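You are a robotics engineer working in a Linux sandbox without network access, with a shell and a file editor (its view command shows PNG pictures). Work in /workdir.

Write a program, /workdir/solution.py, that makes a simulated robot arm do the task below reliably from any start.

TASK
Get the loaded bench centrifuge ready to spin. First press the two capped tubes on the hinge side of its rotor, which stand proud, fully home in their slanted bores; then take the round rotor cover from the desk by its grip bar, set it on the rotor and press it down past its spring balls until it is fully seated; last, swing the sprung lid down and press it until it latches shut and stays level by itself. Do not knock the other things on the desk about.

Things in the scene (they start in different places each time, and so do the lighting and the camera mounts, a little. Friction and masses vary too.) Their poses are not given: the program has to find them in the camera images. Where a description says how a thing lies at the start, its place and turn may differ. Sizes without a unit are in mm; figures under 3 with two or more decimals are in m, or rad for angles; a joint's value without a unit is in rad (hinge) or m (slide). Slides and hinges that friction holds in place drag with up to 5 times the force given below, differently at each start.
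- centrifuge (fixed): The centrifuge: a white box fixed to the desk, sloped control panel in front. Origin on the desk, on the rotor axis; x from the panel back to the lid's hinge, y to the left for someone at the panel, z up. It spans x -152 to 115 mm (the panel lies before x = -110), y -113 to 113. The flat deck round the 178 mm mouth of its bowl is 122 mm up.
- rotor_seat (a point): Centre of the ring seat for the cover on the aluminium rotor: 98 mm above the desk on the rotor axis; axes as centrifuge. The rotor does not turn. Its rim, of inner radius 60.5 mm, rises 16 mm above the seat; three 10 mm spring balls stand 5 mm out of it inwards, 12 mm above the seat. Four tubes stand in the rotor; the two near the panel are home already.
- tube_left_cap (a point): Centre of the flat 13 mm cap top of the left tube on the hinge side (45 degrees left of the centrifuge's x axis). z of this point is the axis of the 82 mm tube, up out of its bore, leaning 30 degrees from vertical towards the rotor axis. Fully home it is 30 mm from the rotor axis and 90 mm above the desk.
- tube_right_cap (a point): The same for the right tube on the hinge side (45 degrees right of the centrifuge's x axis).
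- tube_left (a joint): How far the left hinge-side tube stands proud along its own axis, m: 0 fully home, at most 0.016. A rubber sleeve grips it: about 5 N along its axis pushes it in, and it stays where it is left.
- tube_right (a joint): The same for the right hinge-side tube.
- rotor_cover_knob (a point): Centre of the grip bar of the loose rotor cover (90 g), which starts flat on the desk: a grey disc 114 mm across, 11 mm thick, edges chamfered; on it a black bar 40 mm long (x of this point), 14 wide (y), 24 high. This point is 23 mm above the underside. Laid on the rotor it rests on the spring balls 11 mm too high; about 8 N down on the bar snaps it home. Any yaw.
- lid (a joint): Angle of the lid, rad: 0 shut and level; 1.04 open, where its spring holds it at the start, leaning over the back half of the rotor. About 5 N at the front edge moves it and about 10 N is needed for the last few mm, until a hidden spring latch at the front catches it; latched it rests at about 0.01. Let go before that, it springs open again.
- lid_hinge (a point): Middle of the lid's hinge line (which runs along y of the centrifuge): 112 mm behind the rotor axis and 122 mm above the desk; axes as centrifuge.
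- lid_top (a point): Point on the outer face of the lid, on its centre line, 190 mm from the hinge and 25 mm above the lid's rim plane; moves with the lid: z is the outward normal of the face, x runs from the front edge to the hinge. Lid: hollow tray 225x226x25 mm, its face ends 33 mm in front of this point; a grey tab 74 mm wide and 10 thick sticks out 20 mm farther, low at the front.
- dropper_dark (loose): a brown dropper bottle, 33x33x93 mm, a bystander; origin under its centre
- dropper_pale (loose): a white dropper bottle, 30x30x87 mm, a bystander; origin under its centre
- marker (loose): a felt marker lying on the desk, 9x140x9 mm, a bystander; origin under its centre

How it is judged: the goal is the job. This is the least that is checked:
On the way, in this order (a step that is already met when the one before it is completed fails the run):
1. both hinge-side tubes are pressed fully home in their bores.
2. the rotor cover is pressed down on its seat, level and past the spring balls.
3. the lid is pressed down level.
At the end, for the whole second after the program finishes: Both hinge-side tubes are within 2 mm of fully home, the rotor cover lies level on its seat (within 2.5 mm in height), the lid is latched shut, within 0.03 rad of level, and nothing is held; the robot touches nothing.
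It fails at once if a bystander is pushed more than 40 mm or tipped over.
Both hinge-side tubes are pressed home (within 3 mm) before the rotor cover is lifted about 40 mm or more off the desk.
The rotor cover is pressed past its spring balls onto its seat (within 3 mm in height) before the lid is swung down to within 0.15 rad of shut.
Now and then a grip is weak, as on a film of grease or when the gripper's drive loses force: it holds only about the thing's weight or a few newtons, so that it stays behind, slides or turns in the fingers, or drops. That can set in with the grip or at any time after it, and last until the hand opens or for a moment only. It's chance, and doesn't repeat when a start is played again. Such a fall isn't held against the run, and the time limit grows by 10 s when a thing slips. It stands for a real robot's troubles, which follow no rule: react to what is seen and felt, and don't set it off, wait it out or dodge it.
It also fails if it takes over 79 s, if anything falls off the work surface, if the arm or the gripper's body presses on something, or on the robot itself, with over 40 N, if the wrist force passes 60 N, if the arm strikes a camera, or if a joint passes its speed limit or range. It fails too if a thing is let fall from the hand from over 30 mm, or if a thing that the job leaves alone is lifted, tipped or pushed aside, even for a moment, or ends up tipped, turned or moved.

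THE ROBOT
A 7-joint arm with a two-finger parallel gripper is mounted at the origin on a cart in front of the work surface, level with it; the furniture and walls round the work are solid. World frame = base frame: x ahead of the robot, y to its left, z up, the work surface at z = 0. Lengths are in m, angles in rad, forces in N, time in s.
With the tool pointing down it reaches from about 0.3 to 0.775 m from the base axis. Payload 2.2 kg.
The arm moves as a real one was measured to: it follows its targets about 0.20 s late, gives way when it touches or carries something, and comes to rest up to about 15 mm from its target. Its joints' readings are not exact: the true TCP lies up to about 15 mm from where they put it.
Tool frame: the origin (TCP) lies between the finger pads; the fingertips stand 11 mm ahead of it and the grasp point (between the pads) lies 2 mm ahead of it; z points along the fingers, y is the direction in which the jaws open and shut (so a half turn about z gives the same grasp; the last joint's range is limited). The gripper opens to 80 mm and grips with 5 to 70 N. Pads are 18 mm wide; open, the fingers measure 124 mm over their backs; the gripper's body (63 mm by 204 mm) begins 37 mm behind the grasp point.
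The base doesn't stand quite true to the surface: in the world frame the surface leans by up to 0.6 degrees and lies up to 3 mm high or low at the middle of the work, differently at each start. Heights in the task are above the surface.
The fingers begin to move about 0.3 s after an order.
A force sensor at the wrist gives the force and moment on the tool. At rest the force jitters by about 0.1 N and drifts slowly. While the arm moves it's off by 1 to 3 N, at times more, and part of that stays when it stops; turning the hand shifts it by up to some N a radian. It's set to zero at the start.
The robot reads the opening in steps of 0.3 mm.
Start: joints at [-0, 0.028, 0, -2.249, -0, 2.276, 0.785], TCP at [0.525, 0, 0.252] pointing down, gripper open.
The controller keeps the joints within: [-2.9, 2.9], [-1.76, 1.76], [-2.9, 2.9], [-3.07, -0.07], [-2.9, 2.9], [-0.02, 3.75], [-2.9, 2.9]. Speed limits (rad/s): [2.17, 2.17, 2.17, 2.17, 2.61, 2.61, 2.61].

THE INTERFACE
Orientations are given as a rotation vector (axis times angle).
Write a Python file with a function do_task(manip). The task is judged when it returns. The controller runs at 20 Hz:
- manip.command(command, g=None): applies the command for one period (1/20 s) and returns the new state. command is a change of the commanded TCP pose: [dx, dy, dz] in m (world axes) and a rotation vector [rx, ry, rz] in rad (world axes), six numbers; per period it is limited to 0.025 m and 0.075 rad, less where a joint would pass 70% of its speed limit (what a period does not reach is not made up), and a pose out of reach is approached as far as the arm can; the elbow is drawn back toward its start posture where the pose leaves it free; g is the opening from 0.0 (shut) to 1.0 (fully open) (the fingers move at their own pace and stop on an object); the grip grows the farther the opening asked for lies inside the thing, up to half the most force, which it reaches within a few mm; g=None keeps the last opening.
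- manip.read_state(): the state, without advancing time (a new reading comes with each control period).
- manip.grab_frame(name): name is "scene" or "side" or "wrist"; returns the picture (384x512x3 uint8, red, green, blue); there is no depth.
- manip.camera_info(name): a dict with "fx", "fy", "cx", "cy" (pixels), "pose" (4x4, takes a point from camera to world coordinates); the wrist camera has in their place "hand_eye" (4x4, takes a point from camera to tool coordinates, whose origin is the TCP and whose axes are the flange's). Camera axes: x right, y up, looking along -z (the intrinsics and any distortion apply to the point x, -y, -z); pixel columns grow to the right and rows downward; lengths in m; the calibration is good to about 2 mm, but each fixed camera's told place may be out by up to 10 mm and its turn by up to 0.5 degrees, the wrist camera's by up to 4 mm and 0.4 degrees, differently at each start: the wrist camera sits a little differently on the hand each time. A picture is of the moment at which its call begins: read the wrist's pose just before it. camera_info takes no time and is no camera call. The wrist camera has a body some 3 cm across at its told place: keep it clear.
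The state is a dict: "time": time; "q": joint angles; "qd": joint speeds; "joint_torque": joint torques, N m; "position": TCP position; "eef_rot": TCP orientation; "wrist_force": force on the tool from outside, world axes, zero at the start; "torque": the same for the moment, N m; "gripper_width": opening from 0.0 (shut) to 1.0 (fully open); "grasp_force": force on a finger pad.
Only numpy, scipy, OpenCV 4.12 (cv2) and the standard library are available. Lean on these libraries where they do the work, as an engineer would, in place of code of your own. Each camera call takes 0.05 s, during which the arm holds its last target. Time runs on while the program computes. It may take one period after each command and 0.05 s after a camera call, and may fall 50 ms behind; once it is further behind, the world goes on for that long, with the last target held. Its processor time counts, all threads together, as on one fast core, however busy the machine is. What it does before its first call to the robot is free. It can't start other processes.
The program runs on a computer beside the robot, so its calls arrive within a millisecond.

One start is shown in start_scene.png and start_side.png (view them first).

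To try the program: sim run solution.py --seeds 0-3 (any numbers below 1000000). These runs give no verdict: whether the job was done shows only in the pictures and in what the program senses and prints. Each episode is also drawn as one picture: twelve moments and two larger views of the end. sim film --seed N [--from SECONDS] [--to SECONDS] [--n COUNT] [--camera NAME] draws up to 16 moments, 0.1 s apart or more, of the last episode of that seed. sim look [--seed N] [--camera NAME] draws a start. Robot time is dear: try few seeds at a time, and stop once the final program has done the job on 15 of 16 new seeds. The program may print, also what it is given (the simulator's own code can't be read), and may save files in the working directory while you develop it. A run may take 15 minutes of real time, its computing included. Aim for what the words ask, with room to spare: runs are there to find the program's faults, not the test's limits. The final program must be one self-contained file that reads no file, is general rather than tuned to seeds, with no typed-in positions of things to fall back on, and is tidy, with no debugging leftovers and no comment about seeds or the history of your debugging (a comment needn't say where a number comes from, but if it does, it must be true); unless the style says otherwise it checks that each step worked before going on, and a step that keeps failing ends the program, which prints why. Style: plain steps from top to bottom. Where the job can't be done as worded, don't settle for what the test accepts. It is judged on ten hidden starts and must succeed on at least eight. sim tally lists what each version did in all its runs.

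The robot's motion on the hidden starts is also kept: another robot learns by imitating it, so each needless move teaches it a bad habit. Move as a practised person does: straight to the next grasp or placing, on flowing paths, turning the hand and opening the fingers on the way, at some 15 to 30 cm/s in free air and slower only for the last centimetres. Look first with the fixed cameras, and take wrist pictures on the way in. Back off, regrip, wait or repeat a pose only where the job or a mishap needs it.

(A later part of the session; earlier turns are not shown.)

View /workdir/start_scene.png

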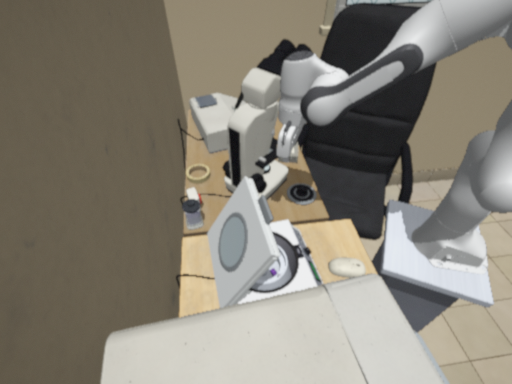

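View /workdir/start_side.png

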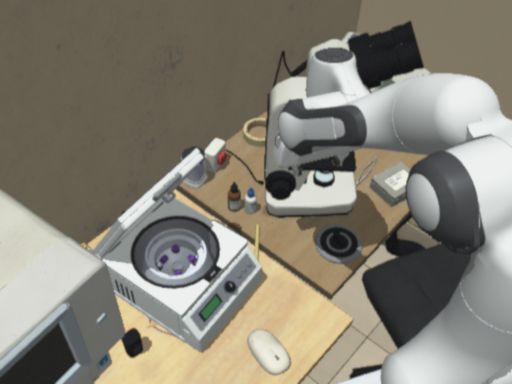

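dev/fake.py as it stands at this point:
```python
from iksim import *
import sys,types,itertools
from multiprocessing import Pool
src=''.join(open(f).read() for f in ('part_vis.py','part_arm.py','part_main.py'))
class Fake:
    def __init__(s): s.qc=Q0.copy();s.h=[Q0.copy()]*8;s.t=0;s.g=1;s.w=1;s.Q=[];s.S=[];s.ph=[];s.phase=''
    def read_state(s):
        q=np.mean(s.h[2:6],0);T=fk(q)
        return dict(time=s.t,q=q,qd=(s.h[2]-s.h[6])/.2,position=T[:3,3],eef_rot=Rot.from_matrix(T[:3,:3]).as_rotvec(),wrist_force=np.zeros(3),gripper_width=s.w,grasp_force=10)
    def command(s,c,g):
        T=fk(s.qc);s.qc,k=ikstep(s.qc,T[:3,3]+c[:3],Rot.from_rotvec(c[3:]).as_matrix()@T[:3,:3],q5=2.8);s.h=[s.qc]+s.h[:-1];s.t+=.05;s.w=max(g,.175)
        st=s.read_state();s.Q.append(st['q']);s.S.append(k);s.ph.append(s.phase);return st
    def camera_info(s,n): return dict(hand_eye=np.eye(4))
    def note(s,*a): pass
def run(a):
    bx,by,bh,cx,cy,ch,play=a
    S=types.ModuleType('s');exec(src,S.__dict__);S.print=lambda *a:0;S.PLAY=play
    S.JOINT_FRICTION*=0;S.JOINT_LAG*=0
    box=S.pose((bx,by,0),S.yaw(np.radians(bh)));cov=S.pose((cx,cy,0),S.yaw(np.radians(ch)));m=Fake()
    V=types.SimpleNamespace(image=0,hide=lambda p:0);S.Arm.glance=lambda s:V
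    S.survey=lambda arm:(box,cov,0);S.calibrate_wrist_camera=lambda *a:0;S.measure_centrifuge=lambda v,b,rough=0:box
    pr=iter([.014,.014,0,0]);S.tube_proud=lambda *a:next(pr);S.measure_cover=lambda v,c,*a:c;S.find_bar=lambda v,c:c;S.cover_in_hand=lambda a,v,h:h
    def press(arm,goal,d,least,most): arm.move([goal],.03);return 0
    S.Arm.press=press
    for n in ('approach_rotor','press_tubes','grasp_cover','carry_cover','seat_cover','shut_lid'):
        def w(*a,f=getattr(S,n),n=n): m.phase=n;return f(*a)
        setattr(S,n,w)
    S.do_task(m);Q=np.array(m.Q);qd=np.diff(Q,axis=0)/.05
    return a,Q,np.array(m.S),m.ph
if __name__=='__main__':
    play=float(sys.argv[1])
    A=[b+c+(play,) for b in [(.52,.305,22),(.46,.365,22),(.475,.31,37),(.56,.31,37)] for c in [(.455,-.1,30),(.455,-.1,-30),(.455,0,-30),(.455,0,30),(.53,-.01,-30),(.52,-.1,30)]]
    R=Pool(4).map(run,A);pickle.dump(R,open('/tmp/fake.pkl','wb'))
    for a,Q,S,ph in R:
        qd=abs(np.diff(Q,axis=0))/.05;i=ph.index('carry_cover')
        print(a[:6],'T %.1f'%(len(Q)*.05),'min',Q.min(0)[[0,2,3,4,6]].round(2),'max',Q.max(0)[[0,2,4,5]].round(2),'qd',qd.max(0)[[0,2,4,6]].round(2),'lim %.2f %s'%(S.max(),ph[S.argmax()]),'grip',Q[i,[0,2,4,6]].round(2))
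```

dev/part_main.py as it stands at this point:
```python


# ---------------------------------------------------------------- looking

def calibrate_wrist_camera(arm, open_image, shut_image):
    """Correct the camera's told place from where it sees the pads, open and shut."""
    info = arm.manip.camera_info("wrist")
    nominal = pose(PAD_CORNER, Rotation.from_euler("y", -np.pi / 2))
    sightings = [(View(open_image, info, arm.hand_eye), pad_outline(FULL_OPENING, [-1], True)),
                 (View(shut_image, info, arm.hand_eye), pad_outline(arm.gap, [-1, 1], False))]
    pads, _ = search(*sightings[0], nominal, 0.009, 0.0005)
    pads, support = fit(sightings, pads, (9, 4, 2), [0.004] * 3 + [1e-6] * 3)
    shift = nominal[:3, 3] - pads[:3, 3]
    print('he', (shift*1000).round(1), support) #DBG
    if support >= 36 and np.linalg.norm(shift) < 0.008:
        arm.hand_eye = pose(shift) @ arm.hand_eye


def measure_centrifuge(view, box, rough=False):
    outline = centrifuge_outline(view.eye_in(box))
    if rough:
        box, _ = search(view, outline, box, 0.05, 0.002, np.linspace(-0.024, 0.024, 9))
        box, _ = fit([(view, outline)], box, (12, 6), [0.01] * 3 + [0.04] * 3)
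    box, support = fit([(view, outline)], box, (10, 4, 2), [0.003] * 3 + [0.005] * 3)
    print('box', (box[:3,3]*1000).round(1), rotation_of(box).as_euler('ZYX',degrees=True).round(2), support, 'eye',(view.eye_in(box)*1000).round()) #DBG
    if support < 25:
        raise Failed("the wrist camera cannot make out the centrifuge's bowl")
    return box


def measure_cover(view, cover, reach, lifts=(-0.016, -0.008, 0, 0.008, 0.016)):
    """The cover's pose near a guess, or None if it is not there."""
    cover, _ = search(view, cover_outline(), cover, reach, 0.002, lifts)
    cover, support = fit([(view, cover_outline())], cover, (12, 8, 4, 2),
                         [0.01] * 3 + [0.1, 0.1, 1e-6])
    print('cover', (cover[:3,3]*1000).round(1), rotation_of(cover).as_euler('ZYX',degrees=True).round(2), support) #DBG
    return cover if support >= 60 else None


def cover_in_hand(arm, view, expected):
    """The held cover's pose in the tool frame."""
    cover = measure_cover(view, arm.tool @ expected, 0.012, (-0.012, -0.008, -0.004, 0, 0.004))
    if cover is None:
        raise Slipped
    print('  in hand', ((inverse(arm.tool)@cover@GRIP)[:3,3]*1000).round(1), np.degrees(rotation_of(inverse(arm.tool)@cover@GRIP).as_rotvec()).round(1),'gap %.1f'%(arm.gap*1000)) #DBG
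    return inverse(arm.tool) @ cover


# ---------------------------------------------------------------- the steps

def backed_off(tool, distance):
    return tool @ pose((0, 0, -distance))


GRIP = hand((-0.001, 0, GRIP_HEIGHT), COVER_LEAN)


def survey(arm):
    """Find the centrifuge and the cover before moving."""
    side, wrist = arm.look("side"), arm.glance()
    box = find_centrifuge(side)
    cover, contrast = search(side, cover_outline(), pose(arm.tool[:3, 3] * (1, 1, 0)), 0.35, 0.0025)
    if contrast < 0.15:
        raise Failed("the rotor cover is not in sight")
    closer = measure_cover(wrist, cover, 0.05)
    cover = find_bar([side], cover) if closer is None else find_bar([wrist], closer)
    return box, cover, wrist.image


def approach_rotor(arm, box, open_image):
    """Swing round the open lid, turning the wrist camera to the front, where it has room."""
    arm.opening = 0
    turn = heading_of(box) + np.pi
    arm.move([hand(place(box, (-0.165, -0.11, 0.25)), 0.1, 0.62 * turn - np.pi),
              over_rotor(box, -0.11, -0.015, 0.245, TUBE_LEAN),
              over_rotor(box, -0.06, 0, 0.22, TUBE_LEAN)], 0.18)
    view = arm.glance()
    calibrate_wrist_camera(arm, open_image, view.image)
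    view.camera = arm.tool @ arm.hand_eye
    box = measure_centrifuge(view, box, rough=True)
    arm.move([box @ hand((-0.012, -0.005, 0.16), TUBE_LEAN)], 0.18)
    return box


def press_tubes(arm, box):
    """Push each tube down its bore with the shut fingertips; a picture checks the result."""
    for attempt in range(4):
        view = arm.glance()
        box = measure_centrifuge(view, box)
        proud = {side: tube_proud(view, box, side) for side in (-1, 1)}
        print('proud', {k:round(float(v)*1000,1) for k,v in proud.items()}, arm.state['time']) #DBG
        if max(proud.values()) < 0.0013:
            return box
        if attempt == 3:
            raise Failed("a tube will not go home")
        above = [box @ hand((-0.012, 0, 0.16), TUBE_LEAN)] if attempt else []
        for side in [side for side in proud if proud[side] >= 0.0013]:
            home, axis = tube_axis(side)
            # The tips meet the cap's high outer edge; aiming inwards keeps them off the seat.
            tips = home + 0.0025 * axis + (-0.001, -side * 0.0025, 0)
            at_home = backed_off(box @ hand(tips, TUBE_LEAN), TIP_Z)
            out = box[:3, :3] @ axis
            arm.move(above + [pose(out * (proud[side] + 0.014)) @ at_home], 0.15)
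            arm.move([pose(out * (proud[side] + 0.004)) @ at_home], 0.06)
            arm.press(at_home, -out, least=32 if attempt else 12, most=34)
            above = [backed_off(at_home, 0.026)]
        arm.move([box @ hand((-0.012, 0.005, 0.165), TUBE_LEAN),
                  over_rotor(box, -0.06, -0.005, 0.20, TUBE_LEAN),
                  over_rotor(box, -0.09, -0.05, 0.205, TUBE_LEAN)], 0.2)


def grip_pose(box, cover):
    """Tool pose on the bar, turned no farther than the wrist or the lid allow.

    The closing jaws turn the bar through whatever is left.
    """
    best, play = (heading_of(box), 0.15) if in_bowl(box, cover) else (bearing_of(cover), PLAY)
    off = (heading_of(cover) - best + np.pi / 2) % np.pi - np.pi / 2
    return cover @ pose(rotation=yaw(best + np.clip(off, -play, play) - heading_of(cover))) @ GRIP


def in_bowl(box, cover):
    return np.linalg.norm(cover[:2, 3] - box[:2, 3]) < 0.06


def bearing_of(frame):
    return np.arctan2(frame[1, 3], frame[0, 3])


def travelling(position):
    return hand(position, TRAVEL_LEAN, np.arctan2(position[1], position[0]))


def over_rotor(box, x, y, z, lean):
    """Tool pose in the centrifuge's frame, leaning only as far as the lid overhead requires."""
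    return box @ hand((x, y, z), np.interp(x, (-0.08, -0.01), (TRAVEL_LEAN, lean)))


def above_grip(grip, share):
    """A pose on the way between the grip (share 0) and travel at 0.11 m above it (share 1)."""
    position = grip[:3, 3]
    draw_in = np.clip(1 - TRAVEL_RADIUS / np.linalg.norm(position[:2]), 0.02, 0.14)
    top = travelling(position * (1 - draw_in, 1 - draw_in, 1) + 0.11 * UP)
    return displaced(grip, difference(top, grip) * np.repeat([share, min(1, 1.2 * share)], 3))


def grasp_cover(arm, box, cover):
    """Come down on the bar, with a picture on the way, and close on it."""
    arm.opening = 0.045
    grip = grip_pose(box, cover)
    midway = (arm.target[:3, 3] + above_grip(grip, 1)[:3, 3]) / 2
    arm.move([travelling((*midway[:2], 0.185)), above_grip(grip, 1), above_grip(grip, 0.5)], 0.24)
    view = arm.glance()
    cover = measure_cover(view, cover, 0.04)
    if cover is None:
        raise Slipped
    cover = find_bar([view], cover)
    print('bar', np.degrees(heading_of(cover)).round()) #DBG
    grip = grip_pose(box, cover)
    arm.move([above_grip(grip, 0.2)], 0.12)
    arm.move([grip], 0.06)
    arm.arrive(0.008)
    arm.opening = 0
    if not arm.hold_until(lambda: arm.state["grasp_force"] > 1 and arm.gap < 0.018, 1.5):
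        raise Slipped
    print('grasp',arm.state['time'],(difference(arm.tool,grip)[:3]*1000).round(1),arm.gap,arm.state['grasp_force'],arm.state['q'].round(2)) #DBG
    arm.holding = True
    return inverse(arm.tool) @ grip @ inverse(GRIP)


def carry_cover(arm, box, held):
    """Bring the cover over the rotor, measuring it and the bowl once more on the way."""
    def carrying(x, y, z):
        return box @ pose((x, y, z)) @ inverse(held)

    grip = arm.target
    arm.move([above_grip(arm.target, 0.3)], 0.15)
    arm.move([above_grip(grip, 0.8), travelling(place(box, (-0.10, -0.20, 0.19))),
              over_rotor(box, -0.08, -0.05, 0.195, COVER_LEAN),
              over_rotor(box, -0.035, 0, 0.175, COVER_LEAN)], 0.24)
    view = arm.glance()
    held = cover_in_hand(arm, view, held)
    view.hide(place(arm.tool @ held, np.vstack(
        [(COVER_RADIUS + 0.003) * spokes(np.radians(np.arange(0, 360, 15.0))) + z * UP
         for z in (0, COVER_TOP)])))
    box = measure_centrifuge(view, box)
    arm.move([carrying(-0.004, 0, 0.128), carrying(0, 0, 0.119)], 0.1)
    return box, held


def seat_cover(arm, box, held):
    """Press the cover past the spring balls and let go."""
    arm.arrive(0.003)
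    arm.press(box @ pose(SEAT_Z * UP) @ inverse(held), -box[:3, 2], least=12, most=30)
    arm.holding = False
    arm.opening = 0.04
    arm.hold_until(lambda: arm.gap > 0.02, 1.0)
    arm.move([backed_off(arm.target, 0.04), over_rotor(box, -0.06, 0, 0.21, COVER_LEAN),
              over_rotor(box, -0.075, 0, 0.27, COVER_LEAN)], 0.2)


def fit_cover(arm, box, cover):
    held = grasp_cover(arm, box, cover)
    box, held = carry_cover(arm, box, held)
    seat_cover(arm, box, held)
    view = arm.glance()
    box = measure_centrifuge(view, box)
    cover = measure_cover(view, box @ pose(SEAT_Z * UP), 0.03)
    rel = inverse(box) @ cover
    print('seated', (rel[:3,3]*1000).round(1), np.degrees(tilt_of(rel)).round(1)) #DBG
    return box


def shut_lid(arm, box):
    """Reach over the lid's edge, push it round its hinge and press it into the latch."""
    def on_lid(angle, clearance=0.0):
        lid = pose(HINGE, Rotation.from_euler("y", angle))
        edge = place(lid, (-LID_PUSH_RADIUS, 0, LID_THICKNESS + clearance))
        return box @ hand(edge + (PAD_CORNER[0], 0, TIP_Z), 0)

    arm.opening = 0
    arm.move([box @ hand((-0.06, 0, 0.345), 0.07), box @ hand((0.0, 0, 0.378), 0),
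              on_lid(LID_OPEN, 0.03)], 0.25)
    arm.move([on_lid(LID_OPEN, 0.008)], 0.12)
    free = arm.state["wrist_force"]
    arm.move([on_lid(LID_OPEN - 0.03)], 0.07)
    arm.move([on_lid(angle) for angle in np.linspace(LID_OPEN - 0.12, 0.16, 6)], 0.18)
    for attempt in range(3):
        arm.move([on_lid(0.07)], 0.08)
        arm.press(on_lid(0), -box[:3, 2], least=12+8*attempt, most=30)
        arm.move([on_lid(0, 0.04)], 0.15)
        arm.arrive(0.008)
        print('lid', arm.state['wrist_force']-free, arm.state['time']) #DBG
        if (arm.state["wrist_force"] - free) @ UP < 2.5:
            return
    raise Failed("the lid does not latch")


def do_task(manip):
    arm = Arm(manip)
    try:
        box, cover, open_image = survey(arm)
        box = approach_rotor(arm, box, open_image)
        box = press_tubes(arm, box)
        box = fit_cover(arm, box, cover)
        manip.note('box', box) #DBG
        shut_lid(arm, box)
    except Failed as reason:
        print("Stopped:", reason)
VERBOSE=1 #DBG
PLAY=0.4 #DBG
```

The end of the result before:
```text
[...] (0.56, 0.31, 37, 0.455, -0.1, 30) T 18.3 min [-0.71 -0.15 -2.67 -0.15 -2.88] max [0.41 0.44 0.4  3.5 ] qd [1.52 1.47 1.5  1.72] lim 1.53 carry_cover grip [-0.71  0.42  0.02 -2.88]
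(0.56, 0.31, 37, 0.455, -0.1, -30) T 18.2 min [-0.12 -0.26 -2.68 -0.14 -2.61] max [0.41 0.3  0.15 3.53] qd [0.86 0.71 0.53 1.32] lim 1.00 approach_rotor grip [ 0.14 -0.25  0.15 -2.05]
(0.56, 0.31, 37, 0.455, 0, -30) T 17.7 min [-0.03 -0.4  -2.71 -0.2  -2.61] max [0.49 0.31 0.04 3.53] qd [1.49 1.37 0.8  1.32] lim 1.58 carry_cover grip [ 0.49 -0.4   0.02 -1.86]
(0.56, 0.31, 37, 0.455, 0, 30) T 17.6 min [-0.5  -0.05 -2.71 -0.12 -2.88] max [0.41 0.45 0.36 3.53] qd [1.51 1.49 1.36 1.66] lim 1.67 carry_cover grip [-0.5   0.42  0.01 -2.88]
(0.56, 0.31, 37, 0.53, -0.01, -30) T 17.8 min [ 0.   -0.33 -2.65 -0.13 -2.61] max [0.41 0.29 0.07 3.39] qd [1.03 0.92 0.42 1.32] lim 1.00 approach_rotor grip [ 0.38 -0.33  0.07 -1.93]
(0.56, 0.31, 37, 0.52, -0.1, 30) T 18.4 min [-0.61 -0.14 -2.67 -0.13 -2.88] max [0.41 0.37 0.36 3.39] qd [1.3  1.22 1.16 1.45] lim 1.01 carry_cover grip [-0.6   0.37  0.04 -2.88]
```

```bash
cd /workdir/dev; python3 - <<'E'
s=open('part_main.py').read()
a=s.index('def above_grip');b=s.index('def grasp_cover')
s=s[:a]+'''def above_grip(grip, share):
    """A pose on the way between the grip (share 0) and travel 0.11 m above it (share 1).

    The hand turns to the bar only low down, where the arm is clear of its singularity.
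    """
    position = grip[:3, 3]
    draw_in = np.clip(1 - TRAVEL_RADIUS / np.linalg.norm(position[:2]), 0.02, 0.14)
    top = travelling(position * (1 - draw_in, 1 - draw_in, 1) + 0.11 * UP)
    turn = np.angle(np.exp(1j * (heading_of(top) - heading_of(grip)))) * UP
    in_line = displaced(grip, np.r_[0, 0, 0, turn])
    lean = difference(top, in_line) * np.repeat([share, np.interp(share, (L0, L1), (0, 1))], 3)
    return displaced(displaced(in_line, lean), np.r_[0, 0, 0, -turn * max(0, 1 - share / H1)])


'''+s[b:]
s+='import os;L0,L1,H1=eval(os.environ.get("P","0.3,1,0.6")) #DBG\n'
s=s.replace('''[above_grip(grip, 0.8), travelling''','''[above_grip(grip, 0.6), above_grip(grip, 0.9), travelling''')
open('part_main.py','w').write(s)
E
sed -i 's/(.455,0,-30),(.455,0,30),(.53,-.01,-30),/(.455,0,-30),(.53,0,30),/; s/(.46,.365,22),(.475,.31,37),(.56,.31,37)/(.46,.365,22),(.56,.31,37)/' fake.py
for P in 0.3,1,0.6 0.5,1.1,0.5 0,1,0.4; do echo $P; P=$P python3 fake.py 0.35|cut -c1-250; done
```

```text
0.3,1,0.6
(0.52, 0.305, 22, 0.455, -0.1, 30) T 18.7 min [-0.72 -0.4  -2.7  -0.38 -2.88] max [0.66 0.46 0.51 3.43] qd [1.52 1.51 1.78 1.56] lim 2.65 grasp_cover grip [-0.71  0.44  0.07 -2.88]
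(0.52, 0.305, 22, 0.455, -0.1, -30) T 17.9 min [-0.14 -0.42 -2.69 -0.24 -2.63] max [0.69 0.08 0.54 3.55] qd [1.36 1.52 1.54 1.3 ] lim 1.86 carry_cover grip [-0.1   0.05  0.54 -2.44]
(0.52, 0.305, 22, 0.455, 0, -30) T 17.1 min [ 0.   -0.29 -2.73 -0.24 -2.5 ] max [0.66 0.08 0.47 3.56] qd [0.97 1.19 1.23 1.3 ] lim 1.25 grasp_cover grip [ 0.21 -0.04  0.46 -2.3 ]
(0.52, 0.305, 22, 0.53, 0, 30) T 17.4 min [-0.42 -0.28 -2.67 -0.26 -2.88] max [0.66 0.37 0.45 3.4 ] qd [1.5  1.51 1.55 1.42] lim 1.44 carry_cover grip [-0.41  0.37  0.04 -2.88]
(0.52, 0.305, 22, 0.52, -0.1, 30) T 18.6 min [-0.62 -0.38 -2.7  -0.36 -2.88] max [0.66 0.38 0.52 3.39] qd [1.52 1.5  1.72 1.51] lim 1.67 grasp_cover grip [-0.62  0.37  0.03 -2.88]
(0.46, 0.365, 22, 0.455, -0.1, 30) T 19.9 min [-0.71 -0.52 -2.73 -0.56 -2.88] max [0.85 0.46 0.52 3.38] qd [1.52 1.5  1.83 1.56] lim 3.24 grasp_cover grip [-0.7   0.45  0.12 -2.88]
(0.46, 0.365, 22, 0.455, -0.1, -30) T 19.2 min [-0.17 -0.56 -2.73 -0.5  -2.73] max [0.97 0.13 0.66 3.56] qd [1.41 1.52 1.75 1.28] lim 2.39 carry_cover grip [-0.13  0.1   0.61 -2.5 ]
(0.46, 0.365, 22, 0.455, 0, -30) T 17.6 min [ 0.   -0.45 -2.73 -0.5  -2.6 ] max [0.93 0.13 0.55 3.56] qd [1.37 1.52 1.58 1.28] lim 1.95 carry_cover grip [ 0.17  0.02  0.55 -2.38]
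(0.46, 0.365, 22, 0.53, 0, 30) T 18.6 min [-0.43 -0.4  -2.7  -0.62 -2.88] max [0.85 0.38 0.52 3.39] qd [1.52 1.51 1.74 1.52] lim 1.73 grasp_cover grip [-0.43  0.38  0.03 -2.88]
(0.46, 0.365, 22, 0.52, -0.1, 30) T 19.9 min [-0.63 -0.5  -2.74 -0.67 -2.88] max [0.85 0.38 0.54 3.37] qd [1.52 1.5  1.83 1.55] lim 2.25 grasp_cover grip [-0.63  0.38  0.04 -2.88]
(0.56, 0.31, 37, 0.455, -0.1, 30) T 18.4 min [-0.71 -0.16 -2.7  -0.12 -2.88] max [0.41 0.42 0.34 3.5 ] qd [1.51 1.51 1.27 1.32] lim 2.11 carry_cover grip [-0.71  0.42  0.02 -2.88]
(0.56, 0.31, 37, 0.455, -0.1, -30) T 18.4 min [-0.11 -0.16 -2.71 -0.12 -2.61] max [0.41 0.25 0.34 3.54] qd [0.45 0.48 0.69 1.32] lim 1.01 carry_cover grip [ 0.02 -0.1   0.34 -2.24]
(0.56, 0.31, 37, 0.455, 0, -30) T 17.7 min [-0.03 -0.22 -2.74 -0.14 -2.61] max [0.41 0.32 0.26 3.55] qd [1.2  0.99 0.97 1.32] lim 1.00 approach_rotor grip [ 0.35 -0.22  0.25 -2.09]
(0.56, 0.31, 37, 0.53, 0, 30) T 17.8 min [-0.4  -0.13 -2.65 -0.12 -2.77] max [0.41 0.32 0.2  3.4 ] qd [1.45 1.31 0.83 1.32] lim 1.20 carry_cover grip [-0.39  0.32 -0.08 -2.77]
(0.56, 0.31, 37, 0.52, -0.1, 30) T 18.4 min [-0.6  -0.19 -2.67 -0.12 -2.87] max [0.41 0.36 0.3  3.4 ] qd [1.5  1.42 1.11 1.32] lim 1.46 carry_cover grip [-0.6   0.36  0.02 -2.86]
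0.5,1.1,0.5
(0.52, 0.305, 22, 0.455, -0.1, 30) T 18.8 min [-0.74 -0.4  -2.72 -0.42 -2.88] max [0.66 0.47 0.53 3.42] qd [1.52 1.52 1.65 1.32] lim 2.92 grasp_cover grip [-0.74  0.46  0.04 -2.88]
(0.52, 0.305, 22, 0.455, -0.1, -30) T 19.2 min [-0.18 -0.59 -2.71 -0.24 -2.74] max [0.89 0.11 0.68 3.54] qd [1.46 1.52 1.65 1.3 ] lim 2.72 carry_cover grip [-0.11  0.08  0.6  -2.49]
(0.52, 0.305, 22, 0.455, 0, -30) T 18.0 min [ 0.   -0.51 -2.74 -0.24 -2.63] max [0.89 0.09 0.6  3.56] qd [1.46 1.52 1.48 1.3 ] lim 2.68 carry_cover grip [ 0.17  0.02  0.57 -2.39]
(0.52, 0.305, 22, 0.53, 0, 30) T 17.4 min [-0.42 -0.28 -2.69 -0.24 -2.88] max [0.66 0.37 0.39 3.4 ] qd [1.48 1.52 1.45 1.3 ] lim 1.75 grasp_cover grip [-0.41  0.37  0.04 -2.88]
(0.52, 0.305, 22, 0.52, -0.1, 30) T 18.9 min [-0.62 -0.38 -2.71 -0.36 -2.88] max [0.66 0.38 0.52 3.39] qd [1.49 1.52 1.67 1.33] lim 2.08 grasp_cover grip [-0.62  0.38  0.03 -2.88]
(0.46, 0.365, 22, 0.455, -0.1, 30) T 19.8 min [-0.74 -0.52 -2.74 -0.6  -2.88] max [0.85 0.48 0.54 3.38] qd [1.52 1.52 1.83 1.37] lim 3.43 grasp_cover grip [-0.73  0.47  0.09 -2.88]
(0.46, 0.365, 22, 0.455, -0.1, -30) T 20.8 min [-0.18 -0.88 -2.74 -0.5  -2.85] max [1.25 0.13 0.8  3.53] qd [1.48 1.52 1.83 1.38] lim 3.77 carry_cover grip [-0.13  0.12  0.71 -2.59]
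(0.46, 0.365, 22, 0.455, 0, -30) T 20.0 min [ 0.   -0.81 -2.74 -0.5  -2.73] max [1.23 0.13 0.72 3.54] qd [1.48 1.52 1.72 1.32] lim 3.57 carry_cover grip [ 0.16  0.05  0.64 -2.46]
(0.46, 0.365, 22, 0.53, 0, 30) T 18.6 min [-0.44 -0.4  -2.72 -0.62 -2.88] max [0.85 0.38 0.53 3.39] qd [1.49 1.52 1.7  1.36] lim 2.14 grasp_cover grip [-0.43  0.38  0.03 -2.88]
(0.46, 0.365, 22, 0.52, -0.1, 30) T 19.8 min [-0.63 -0.5  -2.76 -0.65 -2.88] max [0.85 0.39 0.57 3.35] qd [1.52 1.52 1.81 1.4 ] lim 2.48 grasp_cover grip [-0.63  0.39  0.04 -2.88]
(0.56, 0.31, 37, 0.455, -0.1, 30) T 18.3 min [-0.63 -0.15 -2.72 -0.14 -2.73] max [0.41 0.31 0.22 3.52] qd [1.4  1.48 1.03 1.32] lim 1.84 grasp_cover grip [-0.63  0.31 -0.14 -2.73]
(0.56, 0.31, 37, 0.455, -0.1, -30) T 18.3 min [-0.23 -0.29 -2.72 -0.12 -2.65] max [0.45 0.19 0.48 3.55] qd [1.28 1.38 1.04 1.32] lim 1.63 grasp_cover grip [-0.07  0.02  0.48 -2.39]
(0.56, 0.31, 37, 0.455, 0, -30) T 17.6 min [ 0.   -0.21 -2.76 -0.12 -2.66] max [0.45 0.19 0.44 3.56] qd [0.8  0.93 0.83 1.32] lim 1.11 grasp_cover grip [ 0.23 -0.06  0.44 -2.27]
(0.56, 0.31, 37, 0.53, 0, 30) T 17.8 min [-0.37 -0.05 -2.68 -0.22 -2.64] max [0.41 0.27 0.1  3.41] qd [0.84 0.71 0.73 1.32] lim 1.00 approach_rotor grip [-0.36  0.27 -0.22 -2.64]
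(0.56, 0.31, 37, 0.52, -0.1, 30) T 18.4 min [-0.58 -0.14 -2.69 -0.12 -2.74] max [0.41 0.31 0.22 3.41] qd [1.3  1.25 0.96 1.32] lim 1.03 grasp_cover grip [-0.58  0.31 -0.11 -2.74]
0,1,0.4
(0.52, 0.305, 22, 0.455, -0.1, 30) T 18.8 min [-0.73 -0.4  -2.68 -0.32 -2.88] max [0.66 0.43 0.52 3.5 ] qd [1.52 1.52 1.63 1.32] lim 1.89 grasp_cover grip [-0.72  0.43  0.01 -2.88]
(0.52, 0.305, 22, 0.455, -0.1, -30) T 17.8 min [-0.19 -0.45 -2.68 -0.24 -2.71] max [0.72 0.13 0.6  3.57] qd [1.37 1.52 1.64 1.3 ] lim 1.77 carry_cover grip [-0.15  0.12  0.6  -2.51]
(0.52, 0.305, 22, 0.455, 0, -30) T 17.1 min [ 0.   -0.36 -2.71 -0.24 -2.61] max [0.73 0.08 0.55 3.57] qd [1.32 1.5  1.46 1.3 ] lim 1.49 carry_cover grip [ 0.15  0.04  0.54 -2.39]
(0.52, 0.305, 22, 0.53, 0, 30) T 17.4 min [-0.41 -0.29 -2.67 -0.24 -2.88] max [0.67 0.36 0.37 3.39] qd [1.35 1.33 1.19 1.3 ] lim 1.00 approach_rotor grip [-0.41  0.36  0.05 -2.88]
(0.52, 0.305, 22, 0.52, -0.1, 30) T 17.9 min [-0.6  -0.38 -2.7  -0.31 -2.88] max [0.66 0.36 0.49 3.39] qd [1.39 1.48 1.54 1.3 ] lim 1.03 grasp_cover grip [-0.6   0.36  0.05 -2.88]
(0.46, 0.365, 22, 0.455, -0.1, 30) T 19.1 min [-0.73 -0.52 -2.73 -0.64 -2.88] max [0.85 0.44 0.56 3.46] qd [1.52 1.51 1.8  1.42] lim 2.46 grasp_cover grip [-0.73  0.44  0.05 -2.88]
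(0.46, 0.365, 22, 0.455, -0.1, -30) T 19.1 min [-0.23 -0.58 -2.73 -0.5  -2.81] max [1.   0.2  0.71 3.57] qd [1.42 1.52 1.81 1.34] lim 2.27 carry_cover grip [-0.21  0.19  0.7  -2.61]
(0.46, 0.365, 22, 0.455, 0, -30) T 17.6 min [ 0.   -0.5  -2.71 -0.5  -2.7 ] max [1.   0.13 0.63 3.58] qd [1.39 1.52 1.7  1.28] lim 2.03 carry_cover grip [ 0.09  0.11  0.63 -2.48]
(0.46, 0.365, 22, 0.53, 0, 30) T 17.7 min [-0.41 -0.4  -2.7  -0.56 -2.88] max [0.85 0.36 0.51 3.39] qd [1.43 1.5  1.61 1.28] lim 1.06 grasp_cover grip [-0.41  0.36  0.05 -2.88]
(0.46, 0.365, 22, 0.52, -0.1, 30) T 18.4 min [-0.6  -0.5  -2.74 -0.65 -2.88] max [0.85 0.37 0.57 3.39] qd [1.52 1.52 1.78 1.37] lim 1.44 grasp_cover grip [-0.6   0.36  0.05 -2.88]
(0.56, 0.31, 37, 0.455, -0.1, 30) T 18.2 min [-0.65 -0.17 -2.68 -0.12 -2.77] max [0.41 0.33 0.24 3.52] qd [1.48 1.41 1.09 1.32] lim 1.29 carry_cover grip [-0.64  0.33 -0.09 -2.77]
(0.56, 0.31, 37, 0.455, -0.1, -30) T 18.2 min [-0.13 -0.2  -2.68 -0.12 -2.61] max [0.41 0.2  0.4  3.54] qd [0.64 0.78 0.81 1.32] lim 1.00 approach_rotor grip [-0.02 -0.05  0.39 -2.31]
(0.56, 0.31, 37, 0.455, 0, -30) T 17.6 min [ 0.   -0.14 -2.72 -0.12 -2.61] max [0.41 0.2  0.35 3.55] qd [0.63 0.32 0.91 1.32] lim 1.00 approach_rotor grip [ 0.29 -0.14  0.35 -2.19]
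(0.56, 0.31, 37, 0.53, 0, 30) T 17.8 min [-0.38 -0.07 -2.65 -0.15 -2.7 ] max [0.41 0.29 0.11 3.39] qd [0.86 0.71 0.74 1.32] lim 1.00 approach_rotor grip [-0.37  0.29 -0.15 -2.7 ]
(0.56, 0.31, 37, 0.52, -0.1, 30) T 18.4 min [-0.59 -0.15 -2.67 -0.12 -2.79] max [0.41 0.33 0.2  3.39] qd [1.09 1.04 0.76 1.32] lim 1.00 approach_rotor grip [-0.58  0.33 -0.05 -2.79]
```

```bash
cd /workdir/dev; sed -i 's/np.clip(off, -play, play)/np.clip(off, -0.3, play)/' part_main.py
for a in "0,1,0.6 0.12" "0,0.85,1 0.12" "0,1,1 0.2"; do set -- $a; echo $a; P=$1 python3 fake.py $2|cut -c1-250; done
```

```text
0,1,0.6 0.12
(0.52, 0.305, 22, 0.455, -0.1, 30) T 19.4 min [-0.6  -0.4  -2.68 -0.24 -2.88] max [0.7  0.42 0.55 3.57] qd [1.51 1.52 1.67 1.36] lim 2.24 carry_cover grip [-0.6   0.41  0.31 -2.85]
(0.52, 0.305, 22, 0.455, -0.1, -30) T 17.8 min [-0.12 -0.4  -2.68 -0.24 -2.62] max [0.66 0.08 0.51 3.56] qd [1.22 1.46 1.54 1.3 ] lim 1.29 carry_cover grip [-0.1   0.05  0.51 -2.43]
(0.52, 0.305, 22, 0.455, 0, -30) T 17.0 min [ 0.   -0.29 -2.71 -0.24 -2.51] max [0.66 0.08 0.41 3.57] qd [0.89 1.12 1.23 1.3 ] lim 1.00 approach_rotor grip [ 0.17 -0.01  0.41 -2.33]
(0.52, 0.305, 22, 0.53, 0, 30) T 17.3 min [-0.22 -0.31 -2.67 -0.24 -2.77] max [0.7  0.25 0.39 3.44] qd [1.35 1.43 1.25 1.3 ] lim 1.04 carry_cover grip [-0.22  0.25  0.26 -2.77]
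(0.52, 0.305, 22, 0.52, -0.1, 30) T 17.9 min [-0.45 -0.39 -2.7  -0.24 -2.88] max [0.7  0.31 0.52 3.44] qd [1.46 1.52 1.6  1.32] lim 1.29 carry_cover grip [-0.44  0.31  0.37 -2.88]
(0.46, 0.365, 22, 0.455, -0.1, 30) T 19.1 min [-0.59 -0.52 -2.73 -0.52 -2.88] max [0.85 0.41 0.59 3.55] qd [1.52 1.52 1.82 1.45] lim 2.35 carry_cover grip [-0.59  0.41  0.31 -2.84]
(0.46, 0.365, 22, 0.455, -0.1, -30) T 18.2 min [-0.17 -0.54 -2.73 -0.5  -2.71] max [0.92 0.13 0.62 3.56] qd [1.33 1.52 1.74 1.28] lim 1.81 carry_cover grip [-0.16  0.13  0.61 -2.53]
(0.46, 0.365, 22, 0.455, 0, -30) T 17.4 min [ 0.   -0.42 -2.71 -0.5  -2.61] max [0.9  0.13 0.5  3.58] qd [1.29 1.5  1.6  1.28] lim 1.54 carry_cover grip [ 0.1   0.06  0.5  -2.42]
(0.46, 0.365, 22, 0.53, 0, 30) T 17.7 min [-0.26 -0.4  -2.7  -0.5  -2.88] max [0.91 0.31 0.54 3.44] qd [1.45 1.52 1.65 1.35] lim 1.27 carry_cover grip [-0.25  0.31  0.37 -2.88]
(0.46, 0.365, 22, 0.52, -0.1, 30) T 18.4 min [-0.45 -0.5  -2.74 -0.5  -2.88] max [0.85 0.31 0.59 3.44] qd [1.46 1.52 1.8  1.43] lim 1.30 carry_cover grip [-0.44  0.31  0.37 -2.88]
(0.56, 0.31, 37, 0.455, -0.1, 30) T 18.2 min [-0.46 -0.21 -2.68 -0.12 -2.64] max [0.41 0.23 0.25 3.57] qd [1.4  1.39 0.99 1.32] lim 1.33 carry_cover grip [-0.46  0.23  0.1  -2.64]
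(0.56, 0.31, 37, 0.455, -0.1, -30) T 18.2 min [-0.09 -0.16 -2.69 -0.12 -2.61] max [0.41 0.25 0.31 3.54] qd [0.45 0.33 0.61 1.32] lim 1.00 approach_rotor grip [ 0.04 -0.12  0.3  -2.22]
(0.56, 0.31, 37, 0.455, 0, -30) T 17.6 min [ 0.   -0.2  -2.72 -0.13 -2.61] max [0.41 0.28 0.21 3.56] qd [0.92 0.71 0.75 1.32] lim 1.00 approach_rotor grip [ 0.31 -0.19  0.21 -2.12]
(0.56, 0.31, 37, 0.53, 0, 30) T 17.8 min [-0.16 -0.08 -2.65 -0.12 -2.61] max [0.41 0.19 0.11 3.44] qd [0.62 0.59 0.37 1.32] lim 1.00 approach_rotor grip [-0.15  0.14  0.02 -2.55]
(0.56, 0.31, 37, 0.52, -0.1, 30) T 18.4 min [-0.37 -0.17 -2.67 -0.12 -2.63] max [0.41 0.19 0.22 3.44] qd [0.93 0.94 0.72 1.32] lim 1.00 approach_rotor grip [-0.37  0.18  0.11 -2.63]
0,0.85,1 0.12
(0.52, 0.305, 22, 0.455, -0.1, 30) T 18.7 min [-0.6  -0.4  -2.68 -0.24 -2.88] max [0.66 0.42 0.55 3.57] qd [1.52 1.52 1.71 1.51] lim 2.14 carry_cover grip [-0.6   0.41  0.31 -2.85]
(0.52, 0.305, 22, 0.455, -0.1, -30) T 17.9 min [-0.   -0.4  -2.68 -0.24 -2.43] max [0.66 0.08 0.37 3.54] qd [0.74 1.   1.07 1.3 ] lim 1.00 approach_rotor grip [-0.   -0.07  0.37 -2.28]
(0.52, 0.305, 22, 0.455, 0, -30) T 17.1 min [ 0.   -0.29 -2.71 -0.24 -2.36] max [0.66 0.08 0.25 3.56] qd [0.34 0.38 0.58 1.3 ] lim 1.00 approach_rotor grip [ 0.28 -0.16  0.25 -2.16]
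(0.52, 0.305, 22, 0.53, 0, 30) T 17.3 min [-0.24 -0.3  -2.67 -0.24 -2.82] max [0.69 0.28 0.42 3.44] qd [1.37 1.43 1.26 1.3 ] lim 1.06 carry_cover grip [-0.24  0.28  0.31 -2.82]
(0.52, 0.305, 22, 0.52, -0.1, 30) T 17.9 min [-0.45 -0.38 -2.7  -0.24 -2.88] max [0.66 0.31 0.53 3.44] qd [1.42 1.5  1.58 1.43] lim 1.19 carry_cover grip [-0.44  0.31  0.37 -2.88]
(0.46, 0.365, 22, 0.455, -0.1, 30) T 19.2 min [-0.59 -0.52 -2.73 -0.57 -2.88] max [0.85 0.41 0.57 3.55] qd [1.52 1.52 1.83 1.56] lim 2.18 carry_cover grip [-0.59  0.41  0.31 -2.84]
(0.46, 0.365, 22, 0.455, -0.1, -30) T 18.2 min [-0.07 -0.54 -2.73 -0.5  -2.53] max [0.91 0.13 0.49 3.55] qd [1.23 1.49 1.57 1.28] lim 1.28 carry_cover grip [-0.07  0.01  0.48 -2.38]
(0.46, 0.365, 22, 0.455, 0, -30) T 17.4 min [ 0.   -0.41 -2.71 -0.5  -2.41] max [0.88 0.13 0.35 3.56] qd [0.84 1.11 1.16 1.28] lim 1.00 approach_rotor grip [ 0.22 -0.08  0.35 -2.26]
(0.46, 0.365, 22, 0.53, 0, 30) T 17.8 min [-0.25 -0.4  -2.7  -0.5  -2.88] max [0.87 0.31 0.54 3.44] qd [1.42 1.49 1.64 1.47] lim 1.17 carry_cover grip [-0.25  0.3   0.37 -2.88]
(0.46, 0.365, 22, 0.52, -0.1, 30) T 18.4 min [-0.45 -0.5  -2.74 -0.53 -2.88] max [0.85 0.31 0.56 3.44] qd [1.46 1.5  1.81 1.56] lim 1.22 grasp_cover grip [-0.44  0.3   0.37 -2.88]
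(0.56, 0.31, 37, 0.455, -0.1, 30) T 18.2 min [-0.5  -0.2  -2.67 -0.12 -2.7 ] max [0.41 0.28 0.3  3.57] qd [1.46 1.48 1.09 1.32] lim 1.43 carry_cover grip [-0.5   0.28  0.16 -2.7 ]
(0.56, 0.31, 37, 0.455, -0.1, -30) T 18.2 min [-0.08 -0.24 -2.68 -0.12 -2.61] max [0.41 0.26 0.16 3.53] qd [0.6  0.43 0.45 1.32] lim 1.00 approach_rotor grip [ 0.12 -0.24  0.15 -2.07]
(0.56, 0.31, 37, 0.455, 0, -30) T 17.6 min [ 0.   -0.33 -2.71 -0.14 -2.61] max [0.41 0.29 0.04 3.55] qd [1.32 1.21 0.6  1.32] lim 1.13 carry_cover grip [ 0.41 -0.33  0.04 -1.95]
(0.56, 0.31, 37, 0.53, 0, 30) T 17.8 min [-0.17 -0.08 -2.65 -0.12 -2.61] max [0.41 0.19 0.14 3.44] qd [0.65 0.64 0.46 1.32] lim 1.00 approach_rotor grip [-0.17  0.16  0.07 -2.6 ]
(0.56, 0.31, 37, 0.52, -0.1, 30) T 18.4 min [-0.39 -0.16 -2.67 -0.12 -2.68] max [0.41 0.21 0.25 3.44] qd [0.96 0.98 0.78 1.32] lim 1.00 approach_rotor grip [-0.39  0.21  0.16 -2.68]
0,1,1 0.2
(0.52, 0.305, 22, 0.455, -0.1, 30) T 18.7 min [-0.65 -0.4  -2.68 -0.34 -2.88] max [0.66 0.43 0.51 3.54] qd [1.52 1.52 1.8  1.68] lim 1.96 carry_cover grip [-0.65  0.43  0.22 -2.87]
(0.52, 0.305, 22, 0.455, -0.1, -30) T 17.9 min [-0.01 -0.4  -2.68 -0.24 -2.43] max [0.66 0.08 0.37 3.54] qd [0.75 1.01 1.12 1.3 ] lim 1.00 approach_rotor grip [ 0.   -0.08  0.37 -2.28]
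(0.52, 0.305, 22, 0.455, 0, -30) T 17.1 min [ 0.   -0.29 -2.72 -0.24 -2.36] max [0.66 0.08 0.25 3.56] qd [0.34 0.39 0.58 1.3 ] lim 1.00 approach_rotor grip [ 0.29 -0.16  0.25 -2.15]
(0.52, 0.305, 22, 0.53, 0, 30) T 17.3 min [-0.31 -0.28 -2.67 -0.24 -2.88] max [0.66 0.33 0.46 3.43] qd [1.4  1.46 1.52 1.56] lim 1.10 carry_cover grip [-0.31  0.33  0.25 -2.88]
(0.52, 0.305, 22, 0.52, -0.1, 30) T 18.0 min [-0.5  -0.38 -2.7  -0.3  -2.88] max [0.66 0.33 0.5  3.43] qd [1.43 1.5  1.72 1.66] lim 1.24 grasp_cover grip [-0.5   0.33  0.25 -2.88]
(0.46, 0.365, 22, 0.455, -0.1, 30) T 19.1 min [-0.64 -0.52 -2.73 -0.62 -2.88] max [0.85 0.43 0.52 3.49] qd [1.52 1.52 1.83 1.65] lim 2.43 grasp_cover grip [-0.64  0.43  0.24 -2.87]
(0.46, 0.365, 22, 0.455, -0.1, -30) T 18.2 min [-0.07 -0.54 -2.73 -0.5  -2.54] max [0.92 0.13 0.49 3.55] qd [1.23 1.5  1.58 1.28] lim 1.33 carry_cover grip [-0.07  0.01  0.47 -2.38]
(0.46, 0.365, 22, 0.455, 0, -30) T 17.4 min [ 0.   -0.42 -2.71 -0.5  -2.41] max [0.89 0.13 0.35 3.56] qd [0.86 1.14 1.2  1.28] lim 1.00 approach_rotor grip [ 0.22 -0.08  0.35 -2.26]
(0.46, 0.365, 22, 0.53, 0, 30) T 17.7 min [-0.31 -0.4  -2.7  -0.55 -2.88] max [0.85 0.33 0.51 3.43] qd [1.46 1.5  1.75 1.67] lim 1.33 grasp_cover grip [-0.31  0.33  0.26 -2.88]
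(0.46, 0.365, 22, 0.52, -0.1, 30) T 18.8 min [-0.51 -0.5  -2.74 -0.66 -2.88] max [0.85 0.33 0.53 3.42] qd [1.52 1.49 1.83 1.66] lim 1.74 grasp_cover grip [-0.51  0.33  0.24 -2.87]
(0.56, 0.31, 37, 0.455, -0.1, 30) T 18.2 min [-0.61 -0.19 -2.68 -0.12 -2.83] max [0.41 0.38 0.36 3.56] qd [1.5  1.5  1.34 1.42] lim 1.77 carry_cover grip [-0.61  0.38  0.19 -2.83]
(0.56, 0.31, 37, 0.455, -0.1, -30) T 18.2 min [-0.08 -0.25 -2.69 -0.12 -2.61] max [0.41 0.27 0.15 3.53] qd [0.64 0.47 0.46 1.32] lim 1.00 approach_rotor grip [ 0.13 -0.24  0.15 -2.06]
(0.56, 0.31, 37, 0.455, 0, -30) T 17.6 min [-0.   -0.34 -2.72 -0.16 -2.61] max [0.42 0.29 0.04 3.55] qd [1.33 1.27 0.7  1.32] lim 1.25 carry_cover grip [ 0.42 -0.34  0.03 -1.94]
(0.56, 0.31, 37, 0.53, 0, 30) T 17.9 min [-0.27 -0.09 -2.65 -0.12 -2.72] max [0.41 0.25 0.19 3.42] qd [0.93 0.93 0.67 1.32] lim 1.00 approach_rotor grip [-0.27  0.25  0.08 -2.72]
(0.56, 0.31, 37, 0.52, -0.1, 30) T 18.4 min [-0.48 -0.17 -2.67 -0.12 -2.81] max [0.41 0.29 0.3  3.43] qd [1.25 1.28 1.02 1.32] lim 1.00 approach_rotor grip [-0.48  0.29  0.18 -2.81]
```

```bash
cd /workdir/dev; python3 - <<'E'
s=open('part_main.py').read()
s=s.replace("(-0.165, -0.11, 0.25)), 0.1, 0.62","(-0.14, -0.11, Z1)), 0.05, 0.62").replace("over_rotor(box, -0.11, -0.015, 0.245, TUBE_LEAN)","over_rotor(box, -0.095, -0.015, Z2, TUBE_LEAN)").replace("over_rotor(box, -0.06, 0, 0.22, TUBE_LEAN)], 0.18","over_rotor(box, -0.05, 0, Z2-0.005, TUBE_LEAN)], 0.18")
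s=s.replace('L0,L1,H1=eval(os.environ.get("P","0.3,1,0.6"))','L0,L1,H1,Z1,Z2=eval(os.environ.get("P","0.3,1,0.6,.19,.2"))')
open('part_main.py','w').write(s)
E
sed -i "s/'grip',Q\[i,\[0,2,4,6\]\].round(2))/'grip',Q[i,[0,2,4,6]].round(2),'tube',Q[ph.index('press_tubes')+30,[0,2,4]].round(2))/" fake.py
for a in "0,1,0.6,.19,.2 0.3" "0,1,1,.18,.19 0.3" ; do set -- $a; echo $a; P=$1 python3 fake.py $2|cut -c1-250; done
```

```text
0,1,0.6,.19,.2 0.3
(0.52, 0.305, 22, 0.455, -0.1, 30) T 17.6 min [-0.68 -0.23 -2.68 -0.43 -2.88] max [0.59 0.42 0.39 3.52] qd [1.51 1.51 1.41 1.33] lim 1.81 carry_cover grip [-0.68  0.42  0.09 -2.88] tube [ 0.46 -0.   -0.4 ]
(0.52, 0.305, 22, 0.455, -0.1, -30) T 17.6 min [-0.07 -0.23 -2.68 -0.43 -2.47] max [0.58 0.21 0.37 3.54] qd [0.49 0.7  0.89 1.24] lim 1.00 approach_rotor grip [-0.01 -0.07  0.37 -2.28] tube [ 0.46 -0.   -0.4 ]
(0.52, 0.305, 22, 0.455, 0, -30) T 16.9 min [ 0.   -0.14 -2.72 -0.43 -2.37] max [0.58 0.21 0.27 3.56] qd [0.56 0.46 0.71 1.24] lim 1.00 approach_rotor grip [ 0.27 -0.14  0.27 -2.18] tube [ 0.46 -0.   -0.4 ]
(0.52, 0.305, 22, 0.53, 0, 30) T 17.1 min [-0.36 -0.17 -2.67 -0.43 -2.8 ] max [0.63 0.32 0.23 3.4 ] qd [1.35 1.27 0.76 1.24] lim 1.00 approach_rotor grip [-0.36  0.32  0.03 -2.8 ] tube [ 0.46 -0.   -0.4 ]
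(0.52, 0.305, 22, 0.52, -0.1, 30) T 17.8 min [-0.57 -0.23 -2.7  -0.43 -2.88] max [0.61 0.35 0.34 3.4 ] qd [1.49 1.43 1.13 1.24] lim 1.16 carry_cover grip [-0.57  0.35  0.11 -2.88] tube [ 0.46 -0.   -0.4 ]
(0.46, 0.365, 22, 0.455, -0.1, 30) T 18.9 min [-0.7  -0.37 -2.73 -0.69 -2.88] max [0.76 0.43 0.51 3.51] qd [1.52 1.51 1.69 1.49] lim 1.94 grasp_cover grip [-0.7   0.43  0.08 -2.88] tube [ 0.65 -0.07 -0.62]
(0.46, 0.365, 22, 0.455, -0.1, -30) T 18.0 min [-0.1  -0.37 -2.73 -0.65 -2.59] max [0.79 0.22 0.49 3.55] qd [1.13 1.37 1.49 1.22] lim 1.17 carry_cover grip [-0.08  0.03  0.49 -2.41] tube [ 0.65 -0.07 -0.62]
(0.46, 0.365, 22, 0.455, 0, -30) T 17.2 min [ 0.   -0.26 -2.72 -0.65 -2.48] max [0.77 0.22 0.39 3.57] qd [0.69 0.89 1.09 1.22] lim 1.00 approach_rotor grip [ 0.18 -0.04  0.38 -2.3 ] tube [ 0.65 -0.07 -0.62]
(0.46, 0.365, 22, 0.53, 0, 30) T 17.5 min [-0.38 -0.25 -2.7  -0.65 -2.88] max [0.79 0.35 0.39 3.4 ] qd [1.48 1.42 1.27 1.22] lim 1.14 carry_cover grip [-0.38  0.35  0.11 -2.88] tube [ 0.65 -0.07 -0.62]
(0.46, 0.365, 22, 0.52, -0.1, 30) T 18.2 min [-0.57 -0.36 -2.75 -0.65 -2.88] max [0.76 0.35 0.49 3.4 ] qd [1.49 1.49 1.61 1.45] lim 1.16 carry_cover grip [-0.57  0.35  0.11 -2.88] tube [ 0.65 -0.07 -0.62]
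(0.56, 0.31, 37, 0.455, -0.1, 30) T 18.1 min [-0.55 -0.03 -2.69 -0.26 -2.64] max [0.31 0.42 0.09 3.53] qd [1.16 0.98 0.78 1.27] lim 1.00 approach_rotor grip [-0.55  0.24 -0.16 -2.64] tube [ 0.19  0.26 -0.24]
(0.56, 0.31, 37, 0.455, -0.1, -30) T 18.1 min [-0.31 -0.26 -2.69 -0.26 -2.57] max [0.31 0.46 0.12 3.53] qd [1.33 1.2  0.82 1.27] lim 1.09 carry_cover grip [ 0.14 -0.26  0.12 -2.04] tube [ 0.19  0.26 -0.24]
(0.56, 0.31, 37, 0.455, 0, -30) T 17.4 min [-0.19 -0.35 -2.71 -0.27 -2.56] max [0.42 0.45 0.02 3.55] qd [1.5  1.46 1.05 1.27] lim 1.65 carry_cover grip [ 0.42 -0.35  0.01 -1.93] tube [ 0.19  0.26 -0.24]
(0.56, 0.31, 37, 0.53, 0, 30) T 17.6 min [-0.31  0.   -2.65 -0.26 -2.56] max [0.31 0.42 0.02 3.4 ] qd [0.61 0.44 0.49 1.27] lim 1.00 approach_rotor grip [-0.3   0.21 -0.24 -2.55] tube [ 0.19  0.26 -0.24]
(0.56, 0.31, 37, 0.52, -0.1, 30) T 18.2 min [-0.51 -0.   -2.67 -0.26 -2.64] max [0.31 0.42 0.05 3.4 ] qd [0.85 0.68 0.52 1.27] lim 1.00 approach_rotor grip [-0.51  0.24 -0.15 -2.64] tube [ 0.19  0.26 -0.24]
0,1,1,.18,.19 0.3
(0.52, 0.305, 22, 0.455, -0.1, 30) T 18.1 min [-0.69 -0.21 -2.68 -0.46 -2.88] max [0.57 0.43 0.43 3.52] qd [1.52 1.48 1.58 1.7 ] lim 1.60 grasp_cover grip [-0.69  0.42  0.08 -2.88] tube [ 0.44  0.01 -0.42]
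(0.52, 0.305, 22, 0.455, -0.1, -30) T 17.6 min [-0.02 -0.22 -2.69 -0.45 -2.39] max [0.57 0.24 0.2  3.53] qd [0.37 0.48 0.72 1.23] lim 1.00 approach_rotor grip [ 0.1  -0.21  0.2  -2.11] tube [ 0.44  0.01 -0.42]
(0.52, 0.305, 22, 0.455, 0, -30) T 16.9 min [ 0.   -0.3  -2.72 -0.45 -2.37] max [0.57 0.24 0.08 3.55] qd [1.14 1.03 0.73 1.23] lim 1.00 approach_rotor grip [ 0.39 -0.3   0.07 -1.98] tube [ 0.44  0.01 -0.42]
(0.52, 0.305, 22, 0.53, 0, 30) T 17.1 min [-0.38 -0.1  -2.67 -0.45 -2.88] max [0.58 0.35 0.3  3.4 ] qd [1.26 1.25 1.04 1.37] lim 1.00 approach_rotor grip [-0.38  0.35  0.11 -2.88] tube [ 0.44  0.01 -0.42]
(0.52, 0.305, 22, 0.52, -0.1, 30) T 17.8 min [-0.57 -0.2  -2.7  -0.45 -2.88] max [0.57 0.35 0.4  3.4 ] qd [1.26 1.31 1.39 1.65] lim 1.05 grasp_cover grip [-0.57  0.35  0.11 -2.88] tube [ 0.44  0.01 -0.42]
(0.46, 0.365, 22, 0.455, -0.1, 30) T 19.2 min [-0.71 -0.36 -2.73 -0.76 -2.88] max [0.75 0.44 0.46 3.5 ] qd [1.52 1.48 1.8  1.8 ] lim 2.37 grasp_cover grip [-0.7   0.44  0.09 -2.88] tube [ 0.64 -0.06 -0.63]
(0.46, 0.365, 22, 0.455, -0.1, -30) T 18.0 min [ 0.   -0.36 -2.73 -0.67 -2.39] max [0.78 0.23 0.33 3.54] qd [0.51 0.75 1.06 1.22] lim 1.00 approach_rotor grip [ 0.02 -0.11  0.33 -2.24] tube [ 0.64 -0.06 -0.63]
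(0.46, 0.365, 22, 0.455, 0, -30) T 17.2 min [ 0.   -0.25 -2.72 -0.67 -2.37] max [0.75 0.23 0.2  3.56] qd [0.39 0.57 1.06 1.22] lim 1.00 approach_rotor grip [ 0.31 -0.2   0.2  -2.11] tube [ 0.64 -0.06 -0.63]
(0.46, 0.365, 22, 0.53, 0, 30) T 17.5 min [-0.38 -0.24 -2.7  -0.68 -2.88] max [0.75 0.35 0.42 3.4 ] qd [1.36 1.44 1.49 1.71] lim 1.12 grasp_cover grip [-0.38  0.35  0.11 -2.88] tube [ 0.64 -0.06 -0.63]
(0.46, 0.365, 22, 0.52, -0.1, 30) T 18.2 min [-0.57 -0.34 -2.75 -0.76 -2.88] max [0.75 0.35 0.45 3.4 ] qd [1.5  1.45 1.67 1.73] lim 1.56 grasp_cover grip [-0.57  0.35  0.11 -2.88] tube [ 0.64 -0.06 -0.63]
(0.56, 0.31, 37, 0.455, -0.1, 30) T 18.1 min [-0.63  0.   -2.69 -0.29 -2.78] max [0.3  0.44 0.15 3.53] qd [1.33 1.2  0.64 1.26] lim 1.15 carry_cover grip [-0.63  0.33 -0.02 -2.77] tube [ 0.18  0.27 -0.27]
(0.56, 0.31, 37, 0.455, -0.1, -30) T 18.1 min [-0.32 -0.4  -2.68 -0.29 -2.56] max [0.3  0.48 0.03 3.53] qd [1.48 1.47 1.1  1.49] lim 1.60 carry_cover grip [ 0.24 -0.4  -0.07 -1.85] tube [ 0.18  0.27 -0.27]
(0.56, 0.31, 37, 0.455, 0, -30) T 18.6 min [-0.19 -0.52 -2.7  -0.44 -2.56] max [0.56 0.45 0.02 3.55] qd [1.51 1.52 1.51 1.67] lim 2.27 carry_cover grip [ 0.56 -0.52 -0.21 -1.71] tube [ 0.18  0.27 -0.27]
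(0.56, 0.31, 37, 0.53, 0, 30) T 17.7 min [-0.33  0.   -2.65 -0.29 -2.65] max [0.3  0.44 0.01 3.4 ] qd [0.48 0.35 0.36 1.26] lim 1.00 approach_rotor grip [-0.33  0.25 -0.14 -2.65] tube [ 0.18  0.27 -0.27]
(0.56, 0.31, 37, 0.52, -0.1, 30) T 18.2 min [-0.54  0.   -2.67 -0.29 -2.74] max [0.3  0.44 0.09 3.4 ] qd [0.77 0.7  0.36 1.26] lim 1.00 approach_rotor grip [-0.54  0.29 -0.05 -2.74] tube [ 0.18  0.27 -0.27]
```

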